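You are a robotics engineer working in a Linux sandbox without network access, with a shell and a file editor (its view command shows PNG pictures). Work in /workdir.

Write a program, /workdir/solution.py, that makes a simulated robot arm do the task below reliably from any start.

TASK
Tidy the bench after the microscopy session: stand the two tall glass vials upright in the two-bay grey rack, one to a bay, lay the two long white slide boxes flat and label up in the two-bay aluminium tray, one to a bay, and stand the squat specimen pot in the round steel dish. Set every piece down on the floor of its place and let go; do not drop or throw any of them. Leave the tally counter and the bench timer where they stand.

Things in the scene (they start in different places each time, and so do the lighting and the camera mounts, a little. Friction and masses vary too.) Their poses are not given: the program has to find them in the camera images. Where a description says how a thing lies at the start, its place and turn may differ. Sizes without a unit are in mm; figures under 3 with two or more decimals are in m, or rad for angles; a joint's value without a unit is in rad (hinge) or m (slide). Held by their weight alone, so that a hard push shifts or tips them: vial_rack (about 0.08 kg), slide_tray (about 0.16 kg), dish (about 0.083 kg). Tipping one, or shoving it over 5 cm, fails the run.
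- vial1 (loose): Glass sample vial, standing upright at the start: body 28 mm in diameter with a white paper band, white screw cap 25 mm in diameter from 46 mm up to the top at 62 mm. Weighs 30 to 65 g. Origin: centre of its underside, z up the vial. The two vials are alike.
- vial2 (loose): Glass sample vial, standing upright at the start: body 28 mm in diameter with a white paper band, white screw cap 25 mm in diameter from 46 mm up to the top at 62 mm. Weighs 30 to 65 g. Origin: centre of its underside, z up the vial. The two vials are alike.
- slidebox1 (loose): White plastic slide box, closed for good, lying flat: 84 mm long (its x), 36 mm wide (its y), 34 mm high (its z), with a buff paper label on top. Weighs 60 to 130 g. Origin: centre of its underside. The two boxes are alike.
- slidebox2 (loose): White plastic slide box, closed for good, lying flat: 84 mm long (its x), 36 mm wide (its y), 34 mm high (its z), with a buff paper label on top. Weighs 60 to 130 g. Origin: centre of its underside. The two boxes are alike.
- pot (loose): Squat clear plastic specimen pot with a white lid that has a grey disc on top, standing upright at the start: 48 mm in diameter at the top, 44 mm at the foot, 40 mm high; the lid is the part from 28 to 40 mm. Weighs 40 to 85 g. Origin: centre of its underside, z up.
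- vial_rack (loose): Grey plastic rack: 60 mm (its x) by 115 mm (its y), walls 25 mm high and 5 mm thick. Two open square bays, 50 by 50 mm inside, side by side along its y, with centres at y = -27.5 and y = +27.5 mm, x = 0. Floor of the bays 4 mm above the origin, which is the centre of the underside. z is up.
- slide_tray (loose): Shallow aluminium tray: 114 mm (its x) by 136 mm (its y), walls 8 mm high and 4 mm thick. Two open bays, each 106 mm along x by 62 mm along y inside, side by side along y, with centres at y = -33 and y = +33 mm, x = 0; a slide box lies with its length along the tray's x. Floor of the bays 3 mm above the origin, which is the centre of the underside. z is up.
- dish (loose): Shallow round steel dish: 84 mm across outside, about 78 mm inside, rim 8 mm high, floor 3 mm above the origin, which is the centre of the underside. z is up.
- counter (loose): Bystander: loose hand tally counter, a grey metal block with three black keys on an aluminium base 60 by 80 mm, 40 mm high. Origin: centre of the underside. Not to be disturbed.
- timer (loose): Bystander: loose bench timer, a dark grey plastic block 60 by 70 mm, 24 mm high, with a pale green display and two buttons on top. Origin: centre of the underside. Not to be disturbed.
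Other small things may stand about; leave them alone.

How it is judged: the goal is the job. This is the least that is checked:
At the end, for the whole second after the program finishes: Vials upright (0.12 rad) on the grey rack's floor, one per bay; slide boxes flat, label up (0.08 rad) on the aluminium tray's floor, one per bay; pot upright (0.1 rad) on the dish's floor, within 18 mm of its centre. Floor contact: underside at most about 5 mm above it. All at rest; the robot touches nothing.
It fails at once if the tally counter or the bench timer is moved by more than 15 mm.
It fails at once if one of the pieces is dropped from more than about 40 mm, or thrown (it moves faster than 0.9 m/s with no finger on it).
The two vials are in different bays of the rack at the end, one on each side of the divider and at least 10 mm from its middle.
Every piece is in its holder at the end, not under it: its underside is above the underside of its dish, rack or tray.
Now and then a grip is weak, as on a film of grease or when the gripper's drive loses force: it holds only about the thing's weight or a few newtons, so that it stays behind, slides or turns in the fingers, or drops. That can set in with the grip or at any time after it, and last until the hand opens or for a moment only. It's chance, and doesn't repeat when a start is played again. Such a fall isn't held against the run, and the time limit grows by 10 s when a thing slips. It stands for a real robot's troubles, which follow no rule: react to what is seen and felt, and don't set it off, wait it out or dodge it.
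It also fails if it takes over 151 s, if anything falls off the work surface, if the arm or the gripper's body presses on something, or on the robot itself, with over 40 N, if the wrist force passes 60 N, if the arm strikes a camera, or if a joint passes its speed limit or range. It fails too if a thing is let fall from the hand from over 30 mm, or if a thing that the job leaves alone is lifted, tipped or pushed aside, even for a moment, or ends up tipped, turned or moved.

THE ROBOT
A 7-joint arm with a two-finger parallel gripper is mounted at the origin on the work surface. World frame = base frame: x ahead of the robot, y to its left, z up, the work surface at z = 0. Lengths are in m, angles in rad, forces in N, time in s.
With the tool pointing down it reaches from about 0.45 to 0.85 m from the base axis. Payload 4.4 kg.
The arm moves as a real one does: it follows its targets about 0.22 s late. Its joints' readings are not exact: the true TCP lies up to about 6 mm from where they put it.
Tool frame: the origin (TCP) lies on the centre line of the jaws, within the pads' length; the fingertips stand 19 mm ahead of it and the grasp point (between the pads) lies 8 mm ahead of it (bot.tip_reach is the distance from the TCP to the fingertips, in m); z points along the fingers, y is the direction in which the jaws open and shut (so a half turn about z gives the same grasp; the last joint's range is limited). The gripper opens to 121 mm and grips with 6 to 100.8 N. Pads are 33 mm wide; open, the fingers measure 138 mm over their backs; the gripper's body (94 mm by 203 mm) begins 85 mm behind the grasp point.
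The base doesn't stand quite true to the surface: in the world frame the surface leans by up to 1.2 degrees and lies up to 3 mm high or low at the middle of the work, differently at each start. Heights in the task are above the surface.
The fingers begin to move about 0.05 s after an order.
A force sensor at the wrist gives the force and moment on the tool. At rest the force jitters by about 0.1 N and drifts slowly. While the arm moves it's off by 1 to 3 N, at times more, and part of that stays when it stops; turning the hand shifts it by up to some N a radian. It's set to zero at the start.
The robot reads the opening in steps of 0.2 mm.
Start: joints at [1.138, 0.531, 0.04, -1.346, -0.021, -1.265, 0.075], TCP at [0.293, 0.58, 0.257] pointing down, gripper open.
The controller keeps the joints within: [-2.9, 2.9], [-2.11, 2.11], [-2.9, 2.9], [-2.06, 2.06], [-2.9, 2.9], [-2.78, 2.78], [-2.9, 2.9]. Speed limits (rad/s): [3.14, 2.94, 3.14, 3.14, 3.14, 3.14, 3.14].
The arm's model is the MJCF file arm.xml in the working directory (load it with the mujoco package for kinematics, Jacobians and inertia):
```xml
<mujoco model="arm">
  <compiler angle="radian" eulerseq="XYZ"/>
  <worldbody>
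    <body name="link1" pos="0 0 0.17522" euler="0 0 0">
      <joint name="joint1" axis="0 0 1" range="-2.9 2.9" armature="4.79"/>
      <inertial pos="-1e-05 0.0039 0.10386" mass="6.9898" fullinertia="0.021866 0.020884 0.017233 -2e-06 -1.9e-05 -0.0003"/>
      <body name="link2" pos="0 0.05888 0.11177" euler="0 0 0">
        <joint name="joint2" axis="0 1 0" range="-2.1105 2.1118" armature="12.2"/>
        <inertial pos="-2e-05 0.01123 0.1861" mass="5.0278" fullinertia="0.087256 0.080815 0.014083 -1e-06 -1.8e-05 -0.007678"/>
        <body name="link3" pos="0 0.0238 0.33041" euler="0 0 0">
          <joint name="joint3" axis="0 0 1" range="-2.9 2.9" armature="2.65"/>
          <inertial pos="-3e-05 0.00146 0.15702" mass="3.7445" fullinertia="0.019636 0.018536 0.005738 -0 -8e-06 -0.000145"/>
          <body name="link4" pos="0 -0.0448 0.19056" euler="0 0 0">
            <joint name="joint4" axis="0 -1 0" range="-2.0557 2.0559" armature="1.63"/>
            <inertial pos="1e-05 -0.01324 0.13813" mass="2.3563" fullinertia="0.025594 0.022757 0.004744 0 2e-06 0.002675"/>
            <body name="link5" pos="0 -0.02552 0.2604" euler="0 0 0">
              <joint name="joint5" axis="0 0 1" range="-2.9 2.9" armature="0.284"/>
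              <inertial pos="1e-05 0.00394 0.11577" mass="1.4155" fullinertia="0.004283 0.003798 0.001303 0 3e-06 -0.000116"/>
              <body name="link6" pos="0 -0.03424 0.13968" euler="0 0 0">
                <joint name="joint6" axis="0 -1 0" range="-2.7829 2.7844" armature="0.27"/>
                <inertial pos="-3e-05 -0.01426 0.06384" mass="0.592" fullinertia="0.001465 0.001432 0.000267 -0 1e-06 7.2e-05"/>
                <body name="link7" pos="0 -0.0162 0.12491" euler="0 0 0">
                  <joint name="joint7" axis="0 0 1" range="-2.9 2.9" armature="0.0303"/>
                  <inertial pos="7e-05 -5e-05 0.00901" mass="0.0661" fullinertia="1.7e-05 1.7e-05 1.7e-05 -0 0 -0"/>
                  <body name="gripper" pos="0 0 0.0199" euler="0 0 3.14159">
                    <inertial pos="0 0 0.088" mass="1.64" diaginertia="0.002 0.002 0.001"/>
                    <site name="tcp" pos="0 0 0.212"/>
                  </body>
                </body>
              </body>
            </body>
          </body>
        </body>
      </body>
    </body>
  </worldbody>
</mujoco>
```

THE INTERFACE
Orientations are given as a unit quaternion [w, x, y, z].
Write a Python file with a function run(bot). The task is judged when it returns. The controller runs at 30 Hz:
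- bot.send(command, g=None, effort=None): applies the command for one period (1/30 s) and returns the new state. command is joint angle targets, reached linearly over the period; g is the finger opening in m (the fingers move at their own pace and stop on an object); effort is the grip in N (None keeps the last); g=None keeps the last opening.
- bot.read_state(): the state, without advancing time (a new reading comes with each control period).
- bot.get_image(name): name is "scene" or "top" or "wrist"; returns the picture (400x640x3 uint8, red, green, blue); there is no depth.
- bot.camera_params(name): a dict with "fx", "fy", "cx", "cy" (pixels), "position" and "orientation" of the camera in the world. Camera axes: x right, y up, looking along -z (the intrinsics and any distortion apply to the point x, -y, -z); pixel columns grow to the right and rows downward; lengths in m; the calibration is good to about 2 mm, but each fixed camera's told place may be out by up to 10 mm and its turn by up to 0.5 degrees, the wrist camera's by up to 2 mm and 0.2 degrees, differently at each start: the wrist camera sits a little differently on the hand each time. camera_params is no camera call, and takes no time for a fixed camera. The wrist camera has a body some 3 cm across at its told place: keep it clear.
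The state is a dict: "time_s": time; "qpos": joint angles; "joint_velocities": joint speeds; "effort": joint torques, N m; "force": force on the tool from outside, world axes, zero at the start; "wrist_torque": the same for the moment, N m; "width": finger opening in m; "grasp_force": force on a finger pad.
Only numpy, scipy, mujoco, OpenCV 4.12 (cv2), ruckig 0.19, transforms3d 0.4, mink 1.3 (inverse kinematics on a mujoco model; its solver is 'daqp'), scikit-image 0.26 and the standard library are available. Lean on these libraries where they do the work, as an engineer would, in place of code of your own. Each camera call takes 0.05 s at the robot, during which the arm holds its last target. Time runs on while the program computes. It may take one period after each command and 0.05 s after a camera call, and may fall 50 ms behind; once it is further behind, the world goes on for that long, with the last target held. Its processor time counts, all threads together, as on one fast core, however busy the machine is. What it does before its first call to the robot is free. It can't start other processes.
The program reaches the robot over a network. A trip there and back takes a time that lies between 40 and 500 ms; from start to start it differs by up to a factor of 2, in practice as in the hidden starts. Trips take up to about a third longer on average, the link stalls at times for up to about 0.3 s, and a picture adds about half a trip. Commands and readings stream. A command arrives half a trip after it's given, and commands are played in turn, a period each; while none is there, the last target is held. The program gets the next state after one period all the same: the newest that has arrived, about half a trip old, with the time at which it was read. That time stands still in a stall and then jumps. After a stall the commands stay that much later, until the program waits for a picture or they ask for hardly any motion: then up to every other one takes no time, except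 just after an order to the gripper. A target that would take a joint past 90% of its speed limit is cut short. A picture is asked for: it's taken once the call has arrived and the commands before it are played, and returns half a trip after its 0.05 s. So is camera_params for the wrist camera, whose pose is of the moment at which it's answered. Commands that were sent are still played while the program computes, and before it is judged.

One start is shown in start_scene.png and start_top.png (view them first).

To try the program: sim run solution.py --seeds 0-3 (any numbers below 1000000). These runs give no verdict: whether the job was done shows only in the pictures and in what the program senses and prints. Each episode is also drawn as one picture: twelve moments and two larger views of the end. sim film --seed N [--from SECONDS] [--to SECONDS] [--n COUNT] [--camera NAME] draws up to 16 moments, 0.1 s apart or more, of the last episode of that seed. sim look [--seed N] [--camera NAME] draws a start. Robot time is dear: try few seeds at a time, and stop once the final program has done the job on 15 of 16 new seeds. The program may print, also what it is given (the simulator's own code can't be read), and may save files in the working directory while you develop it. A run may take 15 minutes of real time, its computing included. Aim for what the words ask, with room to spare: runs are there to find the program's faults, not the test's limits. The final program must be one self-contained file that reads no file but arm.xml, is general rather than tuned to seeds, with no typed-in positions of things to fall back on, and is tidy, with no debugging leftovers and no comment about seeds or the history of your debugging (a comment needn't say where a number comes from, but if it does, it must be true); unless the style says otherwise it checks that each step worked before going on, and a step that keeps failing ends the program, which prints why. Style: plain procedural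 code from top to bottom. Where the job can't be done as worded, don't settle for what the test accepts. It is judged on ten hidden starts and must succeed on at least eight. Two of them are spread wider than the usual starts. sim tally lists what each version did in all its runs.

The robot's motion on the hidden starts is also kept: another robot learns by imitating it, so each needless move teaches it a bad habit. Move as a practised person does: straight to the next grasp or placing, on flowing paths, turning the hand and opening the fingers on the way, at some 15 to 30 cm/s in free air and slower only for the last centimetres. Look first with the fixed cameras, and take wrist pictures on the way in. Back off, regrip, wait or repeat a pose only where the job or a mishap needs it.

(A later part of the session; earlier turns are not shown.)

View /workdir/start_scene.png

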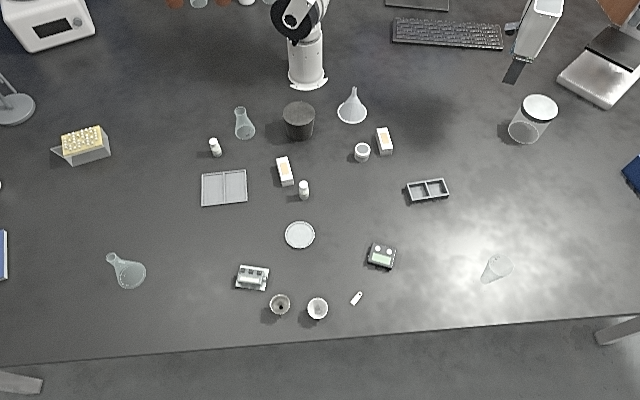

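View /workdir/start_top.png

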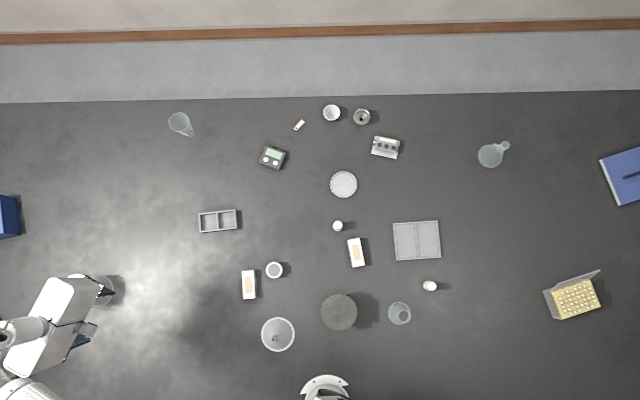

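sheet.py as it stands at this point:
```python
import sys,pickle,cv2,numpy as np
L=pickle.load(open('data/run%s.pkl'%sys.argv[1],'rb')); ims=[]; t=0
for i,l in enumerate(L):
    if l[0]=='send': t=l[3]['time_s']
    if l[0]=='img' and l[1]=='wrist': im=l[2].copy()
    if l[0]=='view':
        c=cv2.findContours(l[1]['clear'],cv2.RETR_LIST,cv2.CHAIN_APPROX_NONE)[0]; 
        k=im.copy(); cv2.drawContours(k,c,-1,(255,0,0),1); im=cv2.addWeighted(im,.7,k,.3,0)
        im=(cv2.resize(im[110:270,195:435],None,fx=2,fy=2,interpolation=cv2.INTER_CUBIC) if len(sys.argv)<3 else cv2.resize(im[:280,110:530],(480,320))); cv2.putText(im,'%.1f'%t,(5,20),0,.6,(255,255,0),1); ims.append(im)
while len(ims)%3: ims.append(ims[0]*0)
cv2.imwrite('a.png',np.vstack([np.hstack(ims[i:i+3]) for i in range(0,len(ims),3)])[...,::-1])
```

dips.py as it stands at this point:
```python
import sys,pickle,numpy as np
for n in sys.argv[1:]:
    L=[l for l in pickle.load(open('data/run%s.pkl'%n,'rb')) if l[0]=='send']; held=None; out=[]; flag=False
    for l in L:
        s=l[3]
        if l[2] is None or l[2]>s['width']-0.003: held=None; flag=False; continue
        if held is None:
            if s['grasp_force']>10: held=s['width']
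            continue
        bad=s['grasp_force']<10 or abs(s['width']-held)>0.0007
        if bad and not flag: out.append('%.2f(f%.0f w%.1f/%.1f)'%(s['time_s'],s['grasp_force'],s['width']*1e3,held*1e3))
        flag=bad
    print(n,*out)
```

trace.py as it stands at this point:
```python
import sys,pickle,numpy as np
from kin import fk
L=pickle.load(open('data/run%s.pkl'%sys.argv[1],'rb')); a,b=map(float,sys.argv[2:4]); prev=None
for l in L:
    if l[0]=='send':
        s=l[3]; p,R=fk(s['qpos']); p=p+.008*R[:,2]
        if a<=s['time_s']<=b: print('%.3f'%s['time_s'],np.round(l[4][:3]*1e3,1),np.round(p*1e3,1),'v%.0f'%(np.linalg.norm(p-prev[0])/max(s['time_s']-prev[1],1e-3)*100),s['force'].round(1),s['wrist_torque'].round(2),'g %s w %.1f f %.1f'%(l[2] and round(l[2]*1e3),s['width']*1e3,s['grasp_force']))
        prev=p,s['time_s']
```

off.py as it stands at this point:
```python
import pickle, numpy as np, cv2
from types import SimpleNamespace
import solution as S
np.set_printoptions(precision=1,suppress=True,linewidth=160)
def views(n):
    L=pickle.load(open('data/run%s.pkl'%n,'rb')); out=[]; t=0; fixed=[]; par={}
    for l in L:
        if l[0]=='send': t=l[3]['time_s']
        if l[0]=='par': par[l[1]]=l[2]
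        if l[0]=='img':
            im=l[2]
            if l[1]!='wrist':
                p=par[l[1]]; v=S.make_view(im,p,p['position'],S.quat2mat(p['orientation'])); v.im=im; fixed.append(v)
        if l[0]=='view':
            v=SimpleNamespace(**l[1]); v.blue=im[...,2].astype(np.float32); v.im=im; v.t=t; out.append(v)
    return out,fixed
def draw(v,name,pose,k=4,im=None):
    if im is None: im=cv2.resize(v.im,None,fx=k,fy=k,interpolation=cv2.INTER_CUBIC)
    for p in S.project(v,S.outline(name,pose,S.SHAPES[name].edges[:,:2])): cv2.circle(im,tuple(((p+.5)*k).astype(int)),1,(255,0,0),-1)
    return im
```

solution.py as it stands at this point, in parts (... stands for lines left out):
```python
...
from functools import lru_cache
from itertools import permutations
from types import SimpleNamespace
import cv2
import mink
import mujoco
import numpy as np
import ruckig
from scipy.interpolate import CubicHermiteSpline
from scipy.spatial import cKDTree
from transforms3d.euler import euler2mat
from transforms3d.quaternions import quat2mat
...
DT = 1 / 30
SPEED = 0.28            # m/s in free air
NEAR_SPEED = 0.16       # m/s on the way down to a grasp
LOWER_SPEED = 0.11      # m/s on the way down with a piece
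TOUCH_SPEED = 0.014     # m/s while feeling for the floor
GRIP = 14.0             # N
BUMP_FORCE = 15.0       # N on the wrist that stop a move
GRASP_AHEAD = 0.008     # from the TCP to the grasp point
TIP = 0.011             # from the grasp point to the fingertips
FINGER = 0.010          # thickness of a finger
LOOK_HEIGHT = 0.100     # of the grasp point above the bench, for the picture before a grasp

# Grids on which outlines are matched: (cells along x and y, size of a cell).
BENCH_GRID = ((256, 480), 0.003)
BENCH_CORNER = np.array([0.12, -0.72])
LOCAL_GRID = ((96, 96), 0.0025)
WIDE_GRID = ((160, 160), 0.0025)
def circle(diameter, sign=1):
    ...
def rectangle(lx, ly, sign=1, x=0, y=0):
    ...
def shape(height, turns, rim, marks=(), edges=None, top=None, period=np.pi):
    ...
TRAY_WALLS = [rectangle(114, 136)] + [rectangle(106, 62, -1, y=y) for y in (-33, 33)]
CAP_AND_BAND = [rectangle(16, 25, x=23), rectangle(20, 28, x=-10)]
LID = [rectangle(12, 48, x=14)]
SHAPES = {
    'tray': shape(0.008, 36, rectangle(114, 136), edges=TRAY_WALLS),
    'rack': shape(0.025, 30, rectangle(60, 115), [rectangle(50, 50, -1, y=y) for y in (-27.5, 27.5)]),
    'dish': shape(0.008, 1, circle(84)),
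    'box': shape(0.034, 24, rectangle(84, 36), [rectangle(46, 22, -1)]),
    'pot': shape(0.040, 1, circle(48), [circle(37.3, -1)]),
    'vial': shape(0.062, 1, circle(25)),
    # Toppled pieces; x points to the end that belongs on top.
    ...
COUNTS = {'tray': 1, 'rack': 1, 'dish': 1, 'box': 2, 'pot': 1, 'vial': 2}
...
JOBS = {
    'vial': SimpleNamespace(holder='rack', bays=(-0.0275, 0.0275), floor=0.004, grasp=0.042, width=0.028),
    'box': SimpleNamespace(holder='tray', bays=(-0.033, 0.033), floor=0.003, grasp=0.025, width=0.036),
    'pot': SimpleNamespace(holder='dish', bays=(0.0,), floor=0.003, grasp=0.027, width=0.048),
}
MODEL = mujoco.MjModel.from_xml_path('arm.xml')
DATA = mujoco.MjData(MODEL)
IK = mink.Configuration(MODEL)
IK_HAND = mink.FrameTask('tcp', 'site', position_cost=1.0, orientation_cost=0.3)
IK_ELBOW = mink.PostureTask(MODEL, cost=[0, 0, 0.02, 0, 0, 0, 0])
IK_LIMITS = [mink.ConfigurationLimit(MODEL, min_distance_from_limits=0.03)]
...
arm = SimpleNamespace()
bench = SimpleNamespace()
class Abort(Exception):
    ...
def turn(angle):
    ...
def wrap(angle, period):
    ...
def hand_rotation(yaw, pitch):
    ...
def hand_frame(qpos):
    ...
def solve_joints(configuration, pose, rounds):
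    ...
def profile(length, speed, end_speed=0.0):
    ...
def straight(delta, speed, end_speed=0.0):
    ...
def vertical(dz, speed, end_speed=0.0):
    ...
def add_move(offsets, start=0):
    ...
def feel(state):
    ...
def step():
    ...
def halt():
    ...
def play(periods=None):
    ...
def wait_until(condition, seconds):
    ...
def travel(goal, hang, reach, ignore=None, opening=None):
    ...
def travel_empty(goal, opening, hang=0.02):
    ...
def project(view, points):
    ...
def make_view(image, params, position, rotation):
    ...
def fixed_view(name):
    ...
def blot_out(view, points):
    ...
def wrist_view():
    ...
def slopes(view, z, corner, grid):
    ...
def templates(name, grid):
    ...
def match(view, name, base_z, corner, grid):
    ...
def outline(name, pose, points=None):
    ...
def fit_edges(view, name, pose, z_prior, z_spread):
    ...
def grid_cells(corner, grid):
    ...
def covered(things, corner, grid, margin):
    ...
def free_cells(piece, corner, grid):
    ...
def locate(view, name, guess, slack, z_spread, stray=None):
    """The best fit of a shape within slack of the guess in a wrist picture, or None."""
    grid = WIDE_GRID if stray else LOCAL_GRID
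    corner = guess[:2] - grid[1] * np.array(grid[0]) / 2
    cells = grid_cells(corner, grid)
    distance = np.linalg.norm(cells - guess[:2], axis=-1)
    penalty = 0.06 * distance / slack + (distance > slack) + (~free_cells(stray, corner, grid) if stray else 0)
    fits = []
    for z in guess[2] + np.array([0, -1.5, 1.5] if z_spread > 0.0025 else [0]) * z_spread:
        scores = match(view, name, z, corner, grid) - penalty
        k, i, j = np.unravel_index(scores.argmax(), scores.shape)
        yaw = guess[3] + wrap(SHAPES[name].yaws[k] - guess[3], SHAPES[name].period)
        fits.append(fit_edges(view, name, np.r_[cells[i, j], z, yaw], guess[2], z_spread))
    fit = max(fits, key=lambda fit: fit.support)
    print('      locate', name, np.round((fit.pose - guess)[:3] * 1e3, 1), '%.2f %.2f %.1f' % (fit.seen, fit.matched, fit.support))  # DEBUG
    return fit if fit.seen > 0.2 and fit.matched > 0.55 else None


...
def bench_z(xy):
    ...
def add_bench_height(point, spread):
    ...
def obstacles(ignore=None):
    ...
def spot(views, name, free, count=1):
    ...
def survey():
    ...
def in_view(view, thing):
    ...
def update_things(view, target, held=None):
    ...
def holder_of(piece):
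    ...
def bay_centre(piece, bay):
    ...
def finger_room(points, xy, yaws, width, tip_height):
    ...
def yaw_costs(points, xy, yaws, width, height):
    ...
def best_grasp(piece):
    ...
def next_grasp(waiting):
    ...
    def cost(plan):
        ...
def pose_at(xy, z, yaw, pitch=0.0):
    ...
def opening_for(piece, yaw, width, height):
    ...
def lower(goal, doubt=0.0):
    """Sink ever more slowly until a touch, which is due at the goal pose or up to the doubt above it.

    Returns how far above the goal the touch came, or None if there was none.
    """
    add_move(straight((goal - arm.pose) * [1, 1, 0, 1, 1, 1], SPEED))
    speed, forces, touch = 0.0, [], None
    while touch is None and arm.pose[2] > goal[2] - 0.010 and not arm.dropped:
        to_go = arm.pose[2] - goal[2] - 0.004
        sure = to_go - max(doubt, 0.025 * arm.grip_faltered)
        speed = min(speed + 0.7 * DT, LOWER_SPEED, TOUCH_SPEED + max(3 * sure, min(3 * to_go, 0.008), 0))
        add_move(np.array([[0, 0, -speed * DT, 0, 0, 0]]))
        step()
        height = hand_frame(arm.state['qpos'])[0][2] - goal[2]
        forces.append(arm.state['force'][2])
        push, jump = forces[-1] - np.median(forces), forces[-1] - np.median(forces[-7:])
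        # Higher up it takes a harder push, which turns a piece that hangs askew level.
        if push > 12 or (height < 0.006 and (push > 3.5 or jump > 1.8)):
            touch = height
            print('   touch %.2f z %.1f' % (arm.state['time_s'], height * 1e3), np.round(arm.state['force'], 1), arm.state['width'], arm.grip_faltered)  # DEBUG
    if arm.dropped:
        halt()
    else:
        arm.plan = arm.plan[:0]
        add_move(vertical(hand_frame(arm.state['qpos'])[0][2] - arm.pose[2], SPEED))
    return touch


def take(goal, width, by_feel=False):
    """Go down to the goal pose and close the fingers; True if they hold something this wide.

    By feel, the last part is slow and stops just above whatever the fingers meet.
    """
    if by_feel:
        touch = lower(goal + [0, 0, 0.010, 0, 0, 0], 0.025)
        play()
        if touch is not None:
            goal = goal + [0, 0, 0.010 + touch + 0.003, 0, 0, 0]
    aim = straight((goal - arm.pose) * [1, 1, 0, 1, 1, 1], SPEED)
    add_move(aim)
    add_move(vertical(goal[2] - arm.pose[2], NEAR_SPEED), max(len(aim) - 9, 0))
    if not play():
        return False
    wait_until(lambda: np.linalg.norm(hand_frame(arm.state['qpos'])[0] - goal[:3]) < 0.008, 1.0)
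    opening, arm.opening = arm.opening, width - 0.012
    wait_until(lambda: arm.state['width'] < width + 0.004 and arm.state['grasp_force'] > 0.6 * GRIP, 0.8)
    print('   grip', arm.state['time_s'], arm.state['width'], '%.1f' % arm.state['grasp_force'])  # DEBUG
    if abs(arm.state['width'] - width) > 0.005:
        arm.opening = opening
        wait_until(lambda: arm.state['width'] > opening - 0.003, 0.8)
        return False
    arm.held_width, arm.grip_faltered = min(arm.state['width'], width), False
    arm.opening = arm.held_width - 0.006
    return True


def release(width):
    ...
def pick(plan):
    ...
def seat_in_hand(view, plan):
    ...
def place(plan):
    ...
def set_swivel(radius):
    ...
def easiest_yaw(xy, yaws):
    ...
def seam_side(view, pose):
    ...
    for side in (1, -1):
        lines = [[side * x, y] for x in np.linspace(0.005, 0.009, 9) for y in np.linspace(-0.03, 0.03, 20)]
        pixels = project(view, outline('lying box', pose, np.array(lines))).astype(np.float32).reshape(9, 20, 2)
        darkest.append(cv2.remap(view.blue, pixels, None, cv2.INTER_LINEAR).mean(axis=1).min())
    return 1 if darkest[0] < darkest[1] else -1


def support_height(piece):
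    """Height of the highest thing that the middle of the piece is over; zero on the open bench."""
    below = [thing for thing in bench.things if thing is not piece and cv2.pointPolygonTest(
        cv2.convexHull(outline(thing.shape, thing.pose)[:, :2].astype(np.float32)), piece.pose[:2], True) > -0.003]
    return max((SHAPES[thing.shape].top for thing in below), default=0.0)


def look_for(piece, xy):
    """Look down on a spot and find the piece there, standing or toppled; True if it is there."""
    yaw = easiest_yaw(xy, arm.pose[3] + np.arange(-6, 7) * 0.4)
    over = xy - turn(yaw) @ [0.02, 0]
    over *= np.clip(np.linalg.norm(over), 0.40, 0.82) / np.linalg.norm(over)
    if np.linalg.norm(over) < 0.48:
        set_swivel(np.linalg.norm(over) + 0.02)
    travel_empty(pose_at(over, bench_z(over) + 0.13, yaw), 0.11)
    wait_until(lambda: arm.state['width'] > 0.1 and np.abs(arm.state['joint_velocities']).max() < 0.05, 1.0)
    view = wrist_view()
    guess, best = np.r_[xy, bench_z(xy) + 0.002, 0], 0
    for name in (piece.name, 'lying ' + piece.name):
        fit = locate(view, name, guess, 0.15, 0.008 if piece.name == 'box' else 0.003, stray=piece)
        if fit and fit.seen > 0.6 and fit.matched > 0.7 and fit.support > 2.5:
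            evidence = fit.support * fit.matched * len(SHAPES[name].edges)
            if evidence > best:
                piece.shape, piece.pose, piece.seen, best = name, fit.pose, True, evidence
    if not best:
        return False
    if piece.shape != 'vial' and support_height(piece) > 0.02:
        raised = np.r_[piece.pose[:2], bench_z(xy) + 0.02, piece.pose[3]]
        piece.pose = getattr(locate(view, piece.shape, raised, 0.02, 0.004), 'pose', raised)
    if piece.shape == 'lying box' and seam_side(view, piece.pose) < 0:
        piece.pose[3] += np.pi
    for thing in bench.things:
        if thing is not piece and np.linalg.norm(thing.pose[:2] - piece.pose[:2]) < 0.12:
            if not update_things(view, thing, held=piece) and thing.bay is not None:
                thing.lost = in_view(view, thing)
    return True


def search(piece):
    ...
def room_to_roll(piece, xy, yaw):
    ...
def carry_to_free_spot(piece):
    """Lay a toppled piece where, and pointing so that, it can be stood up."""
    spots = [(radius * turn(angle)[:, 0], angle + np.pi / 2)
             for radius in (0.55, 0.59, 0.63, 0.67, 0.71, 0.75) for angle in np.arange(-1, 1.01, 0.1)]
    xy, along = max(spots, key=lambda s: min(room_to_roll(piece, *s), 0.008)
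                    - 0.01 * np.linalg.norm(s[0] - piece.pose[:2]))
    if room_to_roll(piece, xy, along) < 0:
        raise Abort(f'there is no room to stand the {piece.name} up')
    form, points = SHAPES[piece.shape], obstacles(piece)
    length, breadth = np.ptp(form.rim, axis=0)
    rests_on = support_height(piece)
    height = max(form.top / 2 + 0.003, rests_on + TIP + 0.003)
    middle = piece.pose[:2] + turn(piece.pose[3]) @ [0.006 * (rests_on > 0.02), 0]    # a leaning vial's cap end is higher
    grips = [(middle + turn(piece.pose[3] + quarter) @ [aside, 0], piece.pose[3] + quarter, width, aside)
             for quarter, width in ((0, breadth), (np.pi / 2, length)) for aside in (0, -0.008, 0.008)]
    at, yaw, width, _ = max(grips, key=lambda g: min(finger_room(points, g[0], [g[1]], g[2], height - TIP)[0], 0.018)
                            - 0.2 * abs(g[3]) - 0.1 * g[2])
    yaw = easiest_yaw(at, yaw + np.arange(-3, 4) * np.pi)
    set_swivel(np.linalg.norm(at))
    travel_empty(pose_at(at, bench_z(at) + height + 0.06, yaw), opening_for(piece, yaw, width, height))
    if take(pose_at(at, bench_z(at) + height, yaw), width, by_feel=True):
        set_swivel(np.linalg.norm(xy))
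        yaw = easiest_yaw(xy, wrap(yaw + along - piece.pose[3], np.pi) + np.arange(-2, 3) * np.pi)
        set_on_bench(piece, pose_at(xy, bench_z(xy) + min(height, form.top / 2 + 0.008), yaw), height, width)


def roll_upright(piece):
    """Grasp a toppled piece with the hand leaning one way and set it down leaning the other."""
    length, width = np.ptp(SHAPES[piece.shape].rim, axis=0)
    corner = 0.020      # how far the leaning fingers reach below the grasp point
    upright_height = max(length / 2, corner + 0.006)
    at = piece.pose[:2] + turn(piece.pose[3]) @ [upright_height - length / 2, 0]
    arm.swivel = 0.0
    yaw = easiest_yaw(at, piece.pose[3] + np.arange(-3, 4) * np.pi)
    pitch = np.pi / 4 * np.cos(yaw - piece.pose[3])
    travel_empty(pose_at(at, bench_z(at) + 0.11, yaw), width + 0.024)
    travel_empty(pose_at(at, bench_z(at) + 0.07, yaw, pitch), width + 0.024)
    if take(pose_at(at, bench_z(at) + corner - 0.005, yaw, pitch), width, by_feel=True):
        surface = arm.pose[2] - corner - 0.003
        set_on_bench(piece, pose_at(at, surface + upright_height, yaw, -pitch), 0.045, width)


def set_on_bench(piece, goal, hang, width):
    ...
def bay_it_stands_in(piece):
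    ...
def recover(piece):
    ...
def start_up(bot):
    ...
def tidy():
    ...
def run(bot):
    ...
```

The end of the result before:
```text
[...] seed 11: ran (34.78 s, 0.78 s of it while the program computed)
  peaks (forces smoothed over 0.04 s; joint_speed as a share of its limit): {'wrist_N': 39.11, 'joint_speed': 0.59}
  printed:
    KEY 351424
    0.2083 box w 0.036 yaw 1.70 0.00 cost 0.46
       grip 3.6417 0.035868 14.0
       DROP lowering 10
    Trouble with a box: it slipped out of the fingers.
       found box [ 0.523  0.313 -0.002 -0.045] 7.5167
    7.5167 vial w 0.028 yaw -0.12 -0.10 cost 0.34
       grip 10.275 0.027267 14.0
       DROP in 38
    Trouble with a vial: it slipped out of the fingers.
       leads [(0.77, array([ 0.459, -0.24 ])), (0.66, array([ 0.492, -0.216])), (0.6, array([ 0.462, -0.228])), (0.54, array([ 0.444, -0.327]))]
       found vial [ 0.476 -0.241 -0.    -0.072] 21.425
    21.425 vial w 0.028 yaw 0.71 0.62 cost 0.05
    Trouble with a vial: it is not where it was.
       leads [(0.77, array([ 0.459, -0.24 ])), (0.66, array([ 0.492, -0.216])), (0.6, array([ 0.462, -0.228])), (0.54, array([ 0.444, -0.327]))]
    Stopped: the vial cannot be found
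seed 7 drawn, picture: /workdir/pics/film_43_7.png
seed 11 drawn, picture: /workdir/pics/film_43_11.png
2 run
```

```bash
cd /workdir; sed -n '/^seed 11:/,$p' out.txt | tail -n +14 | head -40;  python sheet.py 11; python dips.py 7;  python trace.py 7 41 48 | awk 'NR%4==0' | cut -c1-140
```

View /workdir/a.png

```text
          locate tray [-0.  -0.1  0.1] 0.91 0.96 5.2
          locate box [-0.2 -3.4 -1.5] 1.00 0.99 6.3
          locate vial [-0.2  2.2  1.3] 1.00 0.97 6.9
       found box [ 0.523  0.313 -0.002 -0.045] 7.5167
    7.5167 vial w 0.028 yaw -0.12 -0.10 cost 0.34
          locate vial [ 0.3 -3.3 -0.1] 0.69 1.00 6.0
       grip 10.275 0.027267 14.0
       DROP in 38
    Trouble with a vial: it slipped out of the fingers.
          locate vial [  6.6 -20.5  -0. ] 1.00 0.49 2.6
          locate lying vial [3.  1.8 0.1] 1.00 0.53 3.1
       leads [(0.77, array([ 0.459, -0.24 ])), (0.66, array([ 0.492, -0.216])), (0.6, array([ 0.462, -0.228])), (0.54, array([ 0.444, -0.327]))]
          locate vial [17.  -1.3 -0. ] 1.00 0.72 4.0
          locate lying vial [14.6 10.5  0.1] 1.00 0.40 2.3
          locate rack [-0.6 -4.8  2.7] 0.64 0.86 5.1
          locate vial [14.7 -2.3  0.2] 0.79 0.52 2.1
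       found vial [ 0.476 -0.241 -0.    -0.072] 21.425
    21.425 vial w 0.028 yaw 0.71 0.62 cost 0.05
          locate vial [ 1.7  0.9 -0.3] 1.00 0.46 2.6
    Trouble with a vial: it is not where it was.
          locate vial [ 1.2  0.1 -0.3] 1.00 0.62 3.4
          locate lying vial [-2.  20.7 -0.1] 1.00 0.68 3.6
       leads [(0.77, array([ 0.459, -0.24 ])), (0.66, array([ 0.492, -0.216])), (0.6, array([ 0.462, -0.228])), (0.54, array([ 0.444, -0.327]))]
          locate vial [17.  -1.1 -0.3] 1.00 0.59 3.3
          locate lying vial [14.2 10.9 -0. ] 1.00 0.43 2.6
          locate vial [-10.2   3.    0.6] 1.00 0.33 1.9
          locate lying vial [-18.6  -5.7   0.3] 1.00 0.69 3.8
          locate vial [16.2 15.   0.8] 1.00 0.28 1.8
          locate lying vial [11.9  6.6  0. ] 1.00 0.68 3.7
    Stopped: the vial cannot be found
seed 7 drawn, picture: /workdir/pics/film_43_7.png
seed 11 drawn, picture: /workdir/pics/film_43_11.png
2 run
7 28.69(f0 w28.5/27.3) 63.88(f6 w27.5/27.1) 67.72(f8 w27.3/27.1)
41.125 [ 499.9 -211.2  130.9] [ 493.1 -208.   131.7] v2 [ 0.1 -0.8  0.1] [-0.04 -0.02 -0.01] g 52 w 81.4 f 0.0
41.258 [ 503.5 -212.7  130.9] [ 496.5 -209.1  131.6] v3 [-0.2 -0.4  0.8] [-0.05 -0.02 -0.01] g 52 w 59.5 f 0.0
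41.392 [ 507.2 -214.2  130.9] [ 500.1 -210.4  131.6] v3 [-0.  -0.7 -0.1] [-0.04 -0.02 -0.01] g 52 w 52.5 f 0.0
41.525 [ 510.7 -215.6  129.8] [ 503.8 -211.6  131.6] v3 [-0.7  0.2 -0.5] [-0.02 -0.01  0.01] g 52 w 52.0 f 0.0
41.650 [ 513.2 -216.7  120.8] [ 507.2 -212.9  131.5] v3 [-0.5  0.  -0.2] [-0.03 -0.    0.01] g 52 w 52.0 f 0.0
41.792 [ 514.3 -217.1  111.9] [ 510.5 -214.2  129.3] v4 [ 0.6 -0.2  0.6] [-0.03 -0.02  0.01] g 52 w 52.0 f 0.0
41.925 [ 514.4 -217.2  110.8] [ 513.3 -215.4  122.1] v7 [-0.2  0.1 -0.6] [-0.04 -0.04  0.01] g 52 w 52.0 f 0.0
42.058 [ 514.4 -217.2  110.8] [ 514.7 -215.9  115.2] v4 [ 0.1  0.  -0.7] [-0.02 -0.01  0.02] g 52 w 52.0 f 0.0
42.192 [ 514.4 -217.2  110.8] [ 515.1 -216.1  112.6] v1 [ 0.2 -0.1  0.1] [-0.02 -0.02  0.  ] g 52 w 52.0 f 0.0
42.325 [ 514.4 -217.2  110.8] [ 514.6 -215.7  111.3] v1 [ 0.2 -0.  -0.3] [-0.02 -0.   -0.01] g 52 w 52.0 f 0.0
42.458 [ 514.4 -217.2  110.8] [ 514.4 -215.4  111. ] v0 [-0.1  0.6  0.1] [-0.09  0.03 -0.  ] g 52 w 52.0 f 0.0
42.592 [ 514.4 -217.2  110.8] [ 513.7 -215.5  110.7] v1 [ 0.6 -0.2 -0.4] [-0.25  0.07 -0.01] g 52 w 52.0 f 0.0
42.725 [ 514.4 -217.2  110.8] [ 513.  -216.   110.3] v1 [-0.1  0.4  0.4] [-0.41  0.14  0.  ] g 52 w 52.0 f 0.0
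42.858 [ 514.4 -217.2  109.8] [ 512.8 -216.3  110.1] v0 [-0.4 -0.5  0.3] [-0.56  0.2   0.01] g 52 w 52.0 f 0.0
42.992 [ 514.4 -217.2   99.4] [ 512.9 -216.3  109.9] v0 [-0.2 -0.3  0.4] [-0.7   0.27 -0.  ] g 52 w 52.0 f 0.0
43.125 [ 514.4 -217.2   82.2] [ 513.4 -216.6  107.6] v3 [-0.1 -0.5  1.5] [-0.8   0.32  0.01] g 52 w 52.0 f 0.0
43.258 [ 514.4 -217.2   71.8] [ 513.8 -217.2   97.7] v10 [ 0.1 -0.8  0.2] [-0.96  0.38  0.  ] g 52 w 52.0 f 0.0
43.358 [ 514.4 -217.2   70. ] [ 513.6 -217.5   86.6] v11 [-0.5 -0.5 -0.5] [-1.09  0.44  0.01] g 52 w 52.0 f 0.0
43.358 [ 514.4 -217.2   63.5] [ 513.6 -217.5   86.6] v0 [-0.5 -0.5 -0.5] [-1.09  0.44  0.01] g 52 w 52.0 f 0.0
43.650 [ 514.4 -217.2   58.9] [ 514.1 -217.2   71.9] v1 [-0.1 -0.3 -0.8] [-1.14  0.46 -0.  ] g 52 w 52.0 f 0.0
43.783 [ 514.4 -217.2   55.8] [ 514.9 -217.1   71.9] v1 [ 0.2 -0.1  0.3] [-1.1   0.43 -0.02] g 52 w 52.0 f 0.0
43.925 [ 514.4 -217.2   52.8] [ 514.9 -216.7   68.2] v4 [-0.1 -0.5 -0.1] [-1.11  0.44  0.  ] g 52 w 52.0 f 0.0
44.058 [ 514.4 -217.2   49.9] [ 514.9 -217.1   62.5] v4 [-0.3 -0.4  0.1] [-1.12  0.46  0.01] g 52 w 52.0 f 0.0
44.192 [ 514.4 -217.2   47. ] [ 514.8 -217.3   58.2] v3 [ 0.  -0.3 -0.1] [-1.14  0.45  0.  ] g 52 w 52.0 f 0.0
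44.325 [ 514.4 -217.2   44. ] [ 514.6 -217.3   55. ] v2 [-0.1 -0.4  0.2] [-1.1   0.46 -0.01] g 52 w 52.0 f 0.0
44.450 [ 514.4 -217.2   41.1] [ 514.5 -217.2   52.2] v2 [-0.1 -0.6  0.4] [-1.11  0.45 -0.  ] g 52 w 52.0 f 0.0
44.583 [ 514.4 -217.2   38.2] [ 514.5 -217.2   49.2] v2 [-0.1 -0.2  0.2] [-1.13  0.45  0.01] g 52 w 52.0 f 0.0
44.725 [ 514.4 -217.2   35.2] [ 514.4 -217.2   46. ] v2 [-0.3 -0.5 -0.2] [-1.12  0.46 -0.  ] g 52 w 52.0 f 0.0
44.858 [ 514.4 -217.2   32.3] [ 514.4 -217.2   43. ] v2 [-0.2 -0.2  0.2] [-1.11  0.45  0.01] g 52 w 52.0 f 0.0
44.992 [ 514.4 -217.2   29.8] [ 514.4 -217.2   40.1] v2 [-0.2 -0.5 -0.2] [-1.11  0.45 -0.  ] g 52 w 52.0 f 0.0
45.125 [ 514.4 -217.2   28. ] [ 514.4 -217.1   37.2] v2 [-0.3 -0.4 -0. ] [-1.12  0.46  0.01] g 52 w 52.0 f 0.0
45.258 [ 514.4 -217.2   26.1] [ 514.4 -217.1   34.2] v2 [-0.2 -0.6  0.2] [-1.12  0.46 -0.  ] g 52 w 52.0 f 0.0
45.392 [ 514.4 -217.2   24.2] [ 514.4 -217.1   31.5] v2 [-0.3 -0.4  0.4] [-1.11  0.45 -0.  ] g 52 w 52.0 f 0.0
45.517 [ 514.4 -217.2   22.4] [ 514.3 -217.1   29.4] v2 [-0.1 -0.4 -0.3] [-1.11  0.45 -0.01] g 52 w 52.0 f 0.0
45.658 [ 514.4 -217.2   20.5] [ 514.3 -217.1   27.4] v1 [ 0.1 -0.6  0.2] [-1.12  0.45 -0.01] g 52 w 52.0 f 0.0
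45.792 [ 514.4 -217.2   18.6] [ 514.3 -217.    25.5] v1 [-0.1 -0.2  0. ] [-1.12  0.46 -0.01] g 52 w 52.0 f 0.0
45.925 [ 514.4 -217.2   16.8] [ 514.2 -217.    23.6] v1 [-0.1 -0.5  0.2] [-1.12  0.45  0.  ] g 52 w 52.0 f 0.0
46.058 [ 514.4 -217.2   15.4] [ 514.2 -216.9   21.7] v1 [-0.1 -0.5  0.2] [-1.12  0.44  0.  ] g 52 w 52.0 f 0.0
46.192 [ 514.4 -217.2   18.8] [ 514.1 -216.8   19.8] v1 [-0.3 -0.4  0.6] [-1.07  0.41 -0.  ] g 52 w 52.0 f 0.3
46.325 [ 514.4 -217.2   22.1] [ 514.3 -216.8   19. ] v0 [-4.4 -2.2 15.2] [ 0.76 -0.08  0.45] g 52 w 52.0 f 7.7
46.458 [ 514.4 -217.2   21.4] [ 514.3 -216.8   18.9] v0 [-5.8 -3.  21.6] [ 1.59 -0.3   0.6 ] g 52 w 52.0 f 10.9
46.592 [ 514.4 -217.2   19.4] [ 514.3 -217.    19.3] v1 [-3.5  0.9  7.9] [0.33 0.33 0.61] g 52 w 52.0 f 4.2
46.725 [ 514.4 -217.2   20.4] [ 514.5 -218.    20.1] v1 [-0.2 -0.8 -0.1] [-1.13  0.46 -0.01] g 52 w 52.0 f 0.0
46.858 [ 514.4 -217.2   31.1] [ 514.4 -218.2   20.4] v0 [-0.4 -0.4 -0.1] [-1.12  0.46  0.01] g 52 w 52.0 f 0.0
46.992 [ 514.1 -217.7   54.9] [ 514.4 -218.3   20.3] v0 [-0.5 -0.5 -0. ] [-1.12  0.45  0.  ] g 52 w 52.0 f 0.0
47.125 [ 513.5 -219.2   87.1] [ 513.9 -217.9   22.3] v4 [-0.5 -0.2 -1.4] [-1.19  0.49 -0.  ] g 52 w 52.0 f 0.0
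47.258 [ 512.6 -221.4  113.9] [ 513.4 -217.7   35.3] v13 [-0.2 -0.4 -1.2] [-1.21  0.49  0.01] g 110 w 52.0 f 0.0
47.392 [ 511.5 -223.9  127.9] [ 513.3 -219.    59.6] v21 [-0.2 -0.9 -0.5] [-1.17  0.45 -0.02] g 110 w 54.7 f 0.0
47.525 [ 510.5 -226.4  130.4] [ 512.6 -220.5   88.9] v21 [ 0.1 -0.5 -0.2] [-1.    0.39  0.01] g 110 w 73.9 f 0.0
47.658 [ 509.4 -228.8  130.4] [ 511.9 -222.4  112.8] v15 [ 0.8 -0.2  1.2] [-0.83  0.32 -0.01] g 110 w 95.7 f 0.0
47.792 [ 508.4 -231.3  130.4] [ 510.6 -224.3  125.6] v7 [-0.4 -0.3  0.6] [-0.71  0.29 -0.  ] g 110 w 108.9 f 0.0
47.858 [ 507.4 -233.6  130.4] [ 509.8 -225.4  128.2] v0 [-0.2 -0.5  0.9] [-0.66  0.25 -0.  ] g 110 w 109.8 f 0.0
```

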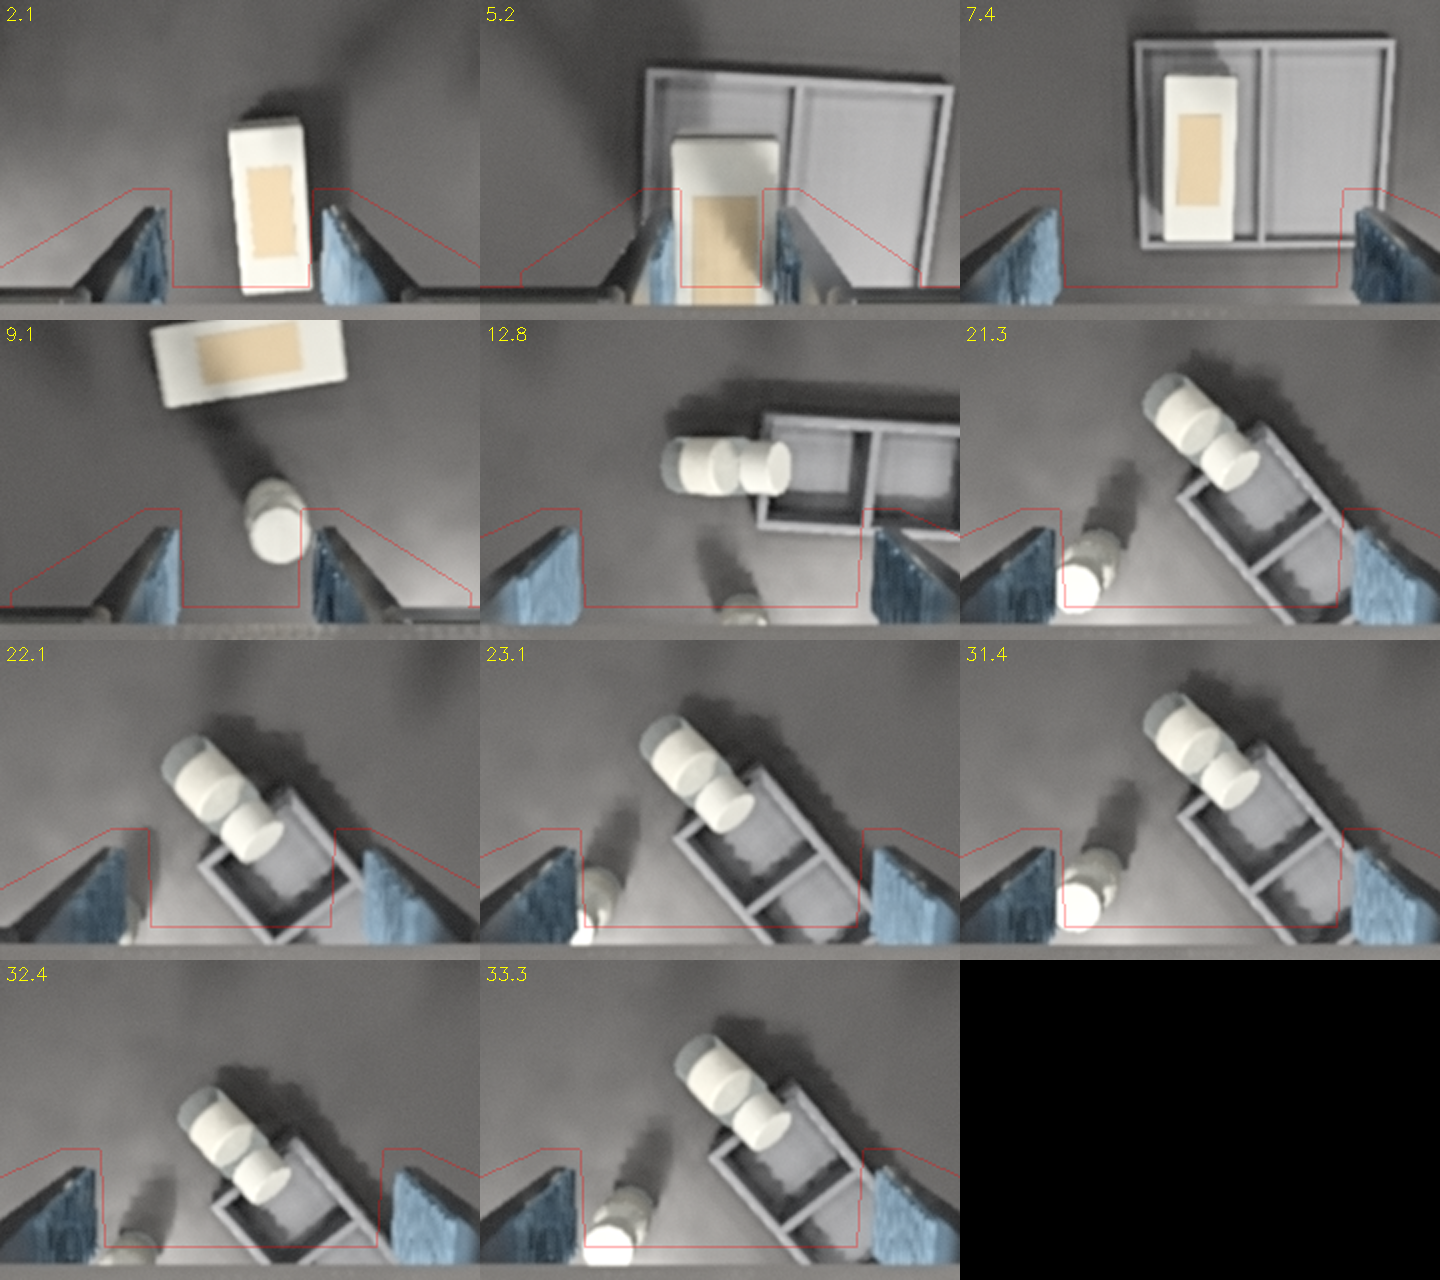

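```bash
cd /workdir; cp data/run11.pkl data/runlean11.pkl; python - <<'E'
s=open('solution.py').read()
def rep(a,b):
    global s
    assert s.count(a)>=1,a
    s=s.replace(a,b)
def between(a,b,new):
    global s
    i=s.index(a); j=s.index(b,i) if b else len(s); s=s[:i]+new+s[j:]
between("    speed, forces, touch = 0.0","        step()\n        height",'''    speed, forces, touch, settling = 0.0, [], None, 10
    while touch is None and settling and not arm.dropped:
        to_go = arm.pose[2] - goal[2] - 0.004
        sure = to_go - max(doubt, 0.025 * arm.grip_faltered)
        speed = min(speed + 0.7 * DT, LOWER_SPEED, TOUCH_SPEED + max(3 * sure, min(3 * to_go, 0.008), 0))
        if arm.pose[2] > goal[2] - OVERSHOOT:
            add_move(np.array([[0, 0, -speed * DT, 0, 0, 0]]))
        else:
            settling -= 1
''')
rep("TIP = 0.011 ","OVERSHOOT = 0.008       # how far below the expected height to feel for the floor\nTIP = 0.011 ")
rep("lower(goal + [0, 0, 0.010, 0, 0, 0], 0.025)","lower(goal + [0, 0, OVERSHOOT, 0, 0, 0], 0.025)")
rep("0.010 + touch + 0.003","OVERSHOOT + touch + 0.003")
rep("corner - 0.005, yaw","corner - 0.009, yaw")
between("def support_height","def look_for",'''def support_height(piece):
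    """Height of the highest thing that the piece lies in, on or against; zero on the open bench."""
    rim, tops = outline(piece.shape, piece.pose)[::3, :2], [0.0]
    for thing in bench.things:
        hull = cv2.convexHull(outline(thing.shape, thing.pose)[:, :2].astype(np.float32))
        if thing is not piece and max(cv2.pointPolygonTest(hull, point, True) for point in rim) > 0.005:
            tops.append(SHAPES[thing.shape].top)
    return max(tops)


def recognise(view, piece, xy):
    """The (shape, pose) in which the piece shows near a spot in a wrist picture, or None."""
    best, most = None, 0
    for name in (piece.name, 'lying ' + piece.name):
        guess = np.r_[xy, bench_z(xy) + 0.002, 0]
        fit = locate(view, name, guess, 0.15, 0.003 if name in ('vial', 'pot') else 0.008, stray=piece)
        # A vial that leans on something fits its lying shape only loosely.
        if fit and fit.seen > 0.6 and fit.support > 2.8 and (fit.matched > 0.7 or name == 'lying vial'):
            evidence = fit.support * fit.matched * len(SHAPES[name].edges)
            if evidence > most:
                best, most = (name, fit.pose), evidence
    return best


''')
between("    guess, best = np.r_","    if piece.shape != 'vial' and",'''    found = recognise(view, piece, xy)
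    if found is None:
        return False
    (piece.shape, piece.pose), piece.seen = found, True
''')
rep("""        if thing is not piece and np.linalg.norm(thing.pose[:2] - piece.pose[:2]) < 0.12:
            if not update_things(view, thing, held=piece) and thing.bay is not None:
                thing.lost = in_view(view, thing)
""","""        if thing is not piece and np.linalg.norm(thing.pose[:2] - piece.pose[:2]) < 0.12 and in_view(view, thing):
            thing.lost = not update_things(view, thing, held=piece) and thing.bay is not None
""")
rep("    middle = piece.pose[:2] + turn(piece.pose[3]) @ [0.006 * (rests_on > 0.02), 0]    # a leaning vial's cap end is higher\n","")
rep("(middle + turn","(piece.pose[:2] + turn")
rep("""    rests_on = support_height(piece)
    height = max(form.top / 2 + 0.003, rests_on + TIP + 0.003)""","""    height = max(form.top / 2 + 0.003, support_height(piece) + TIP + 0.002)""")
rep("fit.matched > 0.55","fit.matched > 0.5")
open('solution.py','w').write(s)
E
python - <<'E'
from off import *
V,F=views('lean11')
S.bench.plane=np.array([0.001,0,0]); S.bench.tall=np.array([[0,0.]]); p=SimpleNamespace(name='vial'); o=SimpleNamespace(name='vial',shape='vial',pose=np.array([.383,-.22,0,0])); S.bench.things=[p,o]
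for v in V[4:]:
    r=S.recognise(v,p,np.array([.47,-.23])); print(r and (r[0],r[1]*[1e3,1e3,1e3,57.3]))
E
```

```text
      locate vial [  6.2 -11.2  -0.2] 1.00 0.51 2.8
      locate lying vial [3.5 9.3 5.3] 1.00 0.57 3.6
('lying vial', array([ 473.5, -220.7,    8.3,  -98.8]))
      locate vial [  6.3 -11.2   0. ] 1.00 0.59 3.3
      locate lying vial [4.2 2.4 3.6] 1.00 0.51 3.2
('lying vial', array([ 474.2, -227.6,    6.6,  -96.4]))
      locate vial [12.1 16.7  1.1] 1.00 0.44 2.3
      locate lying vial [4.9 8.8 3. ] 1.00 0.62 3.3
('lying vial', array([ 474.9, -221.2,    6. ,  -99.8]))
      locate vial [  7.4 -11.1  -0.3] 1.00 0.59 3.3
      locate lying vial [ 4.3  9.3 -0. ] 1.00 0.67 3.6
('lying vial', array([ 474.3, -220.7,    3. ,  -99.2]))
      locate vial [  6.1 -11.   -0.3] 1.00 0.54 3.1
      locate lying vial [4.2 2.9 3.9] 1.00 0.51 3.2
('lying vial', array([ 474.2, -227.1,    6.9,  -96.2]))
      locate vial [13.2 18.2  1. ] 1.00 0.38 2.2
      locate lying vial [4.1 8.5 2.4] 1.00 0.72 4.0
('lying vial', array([ 474.1, -221.5,    5.4,  -99.3]))
      locate vial [ 8.9 16.9  1. ] 1.00 0.33 2.2
      locate lying vial [4.2 8.6 0.5] 1.00 0.70 3.9
('lying vial', array([ 474.2, -221.4,    3.5,  -97. ]))
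```

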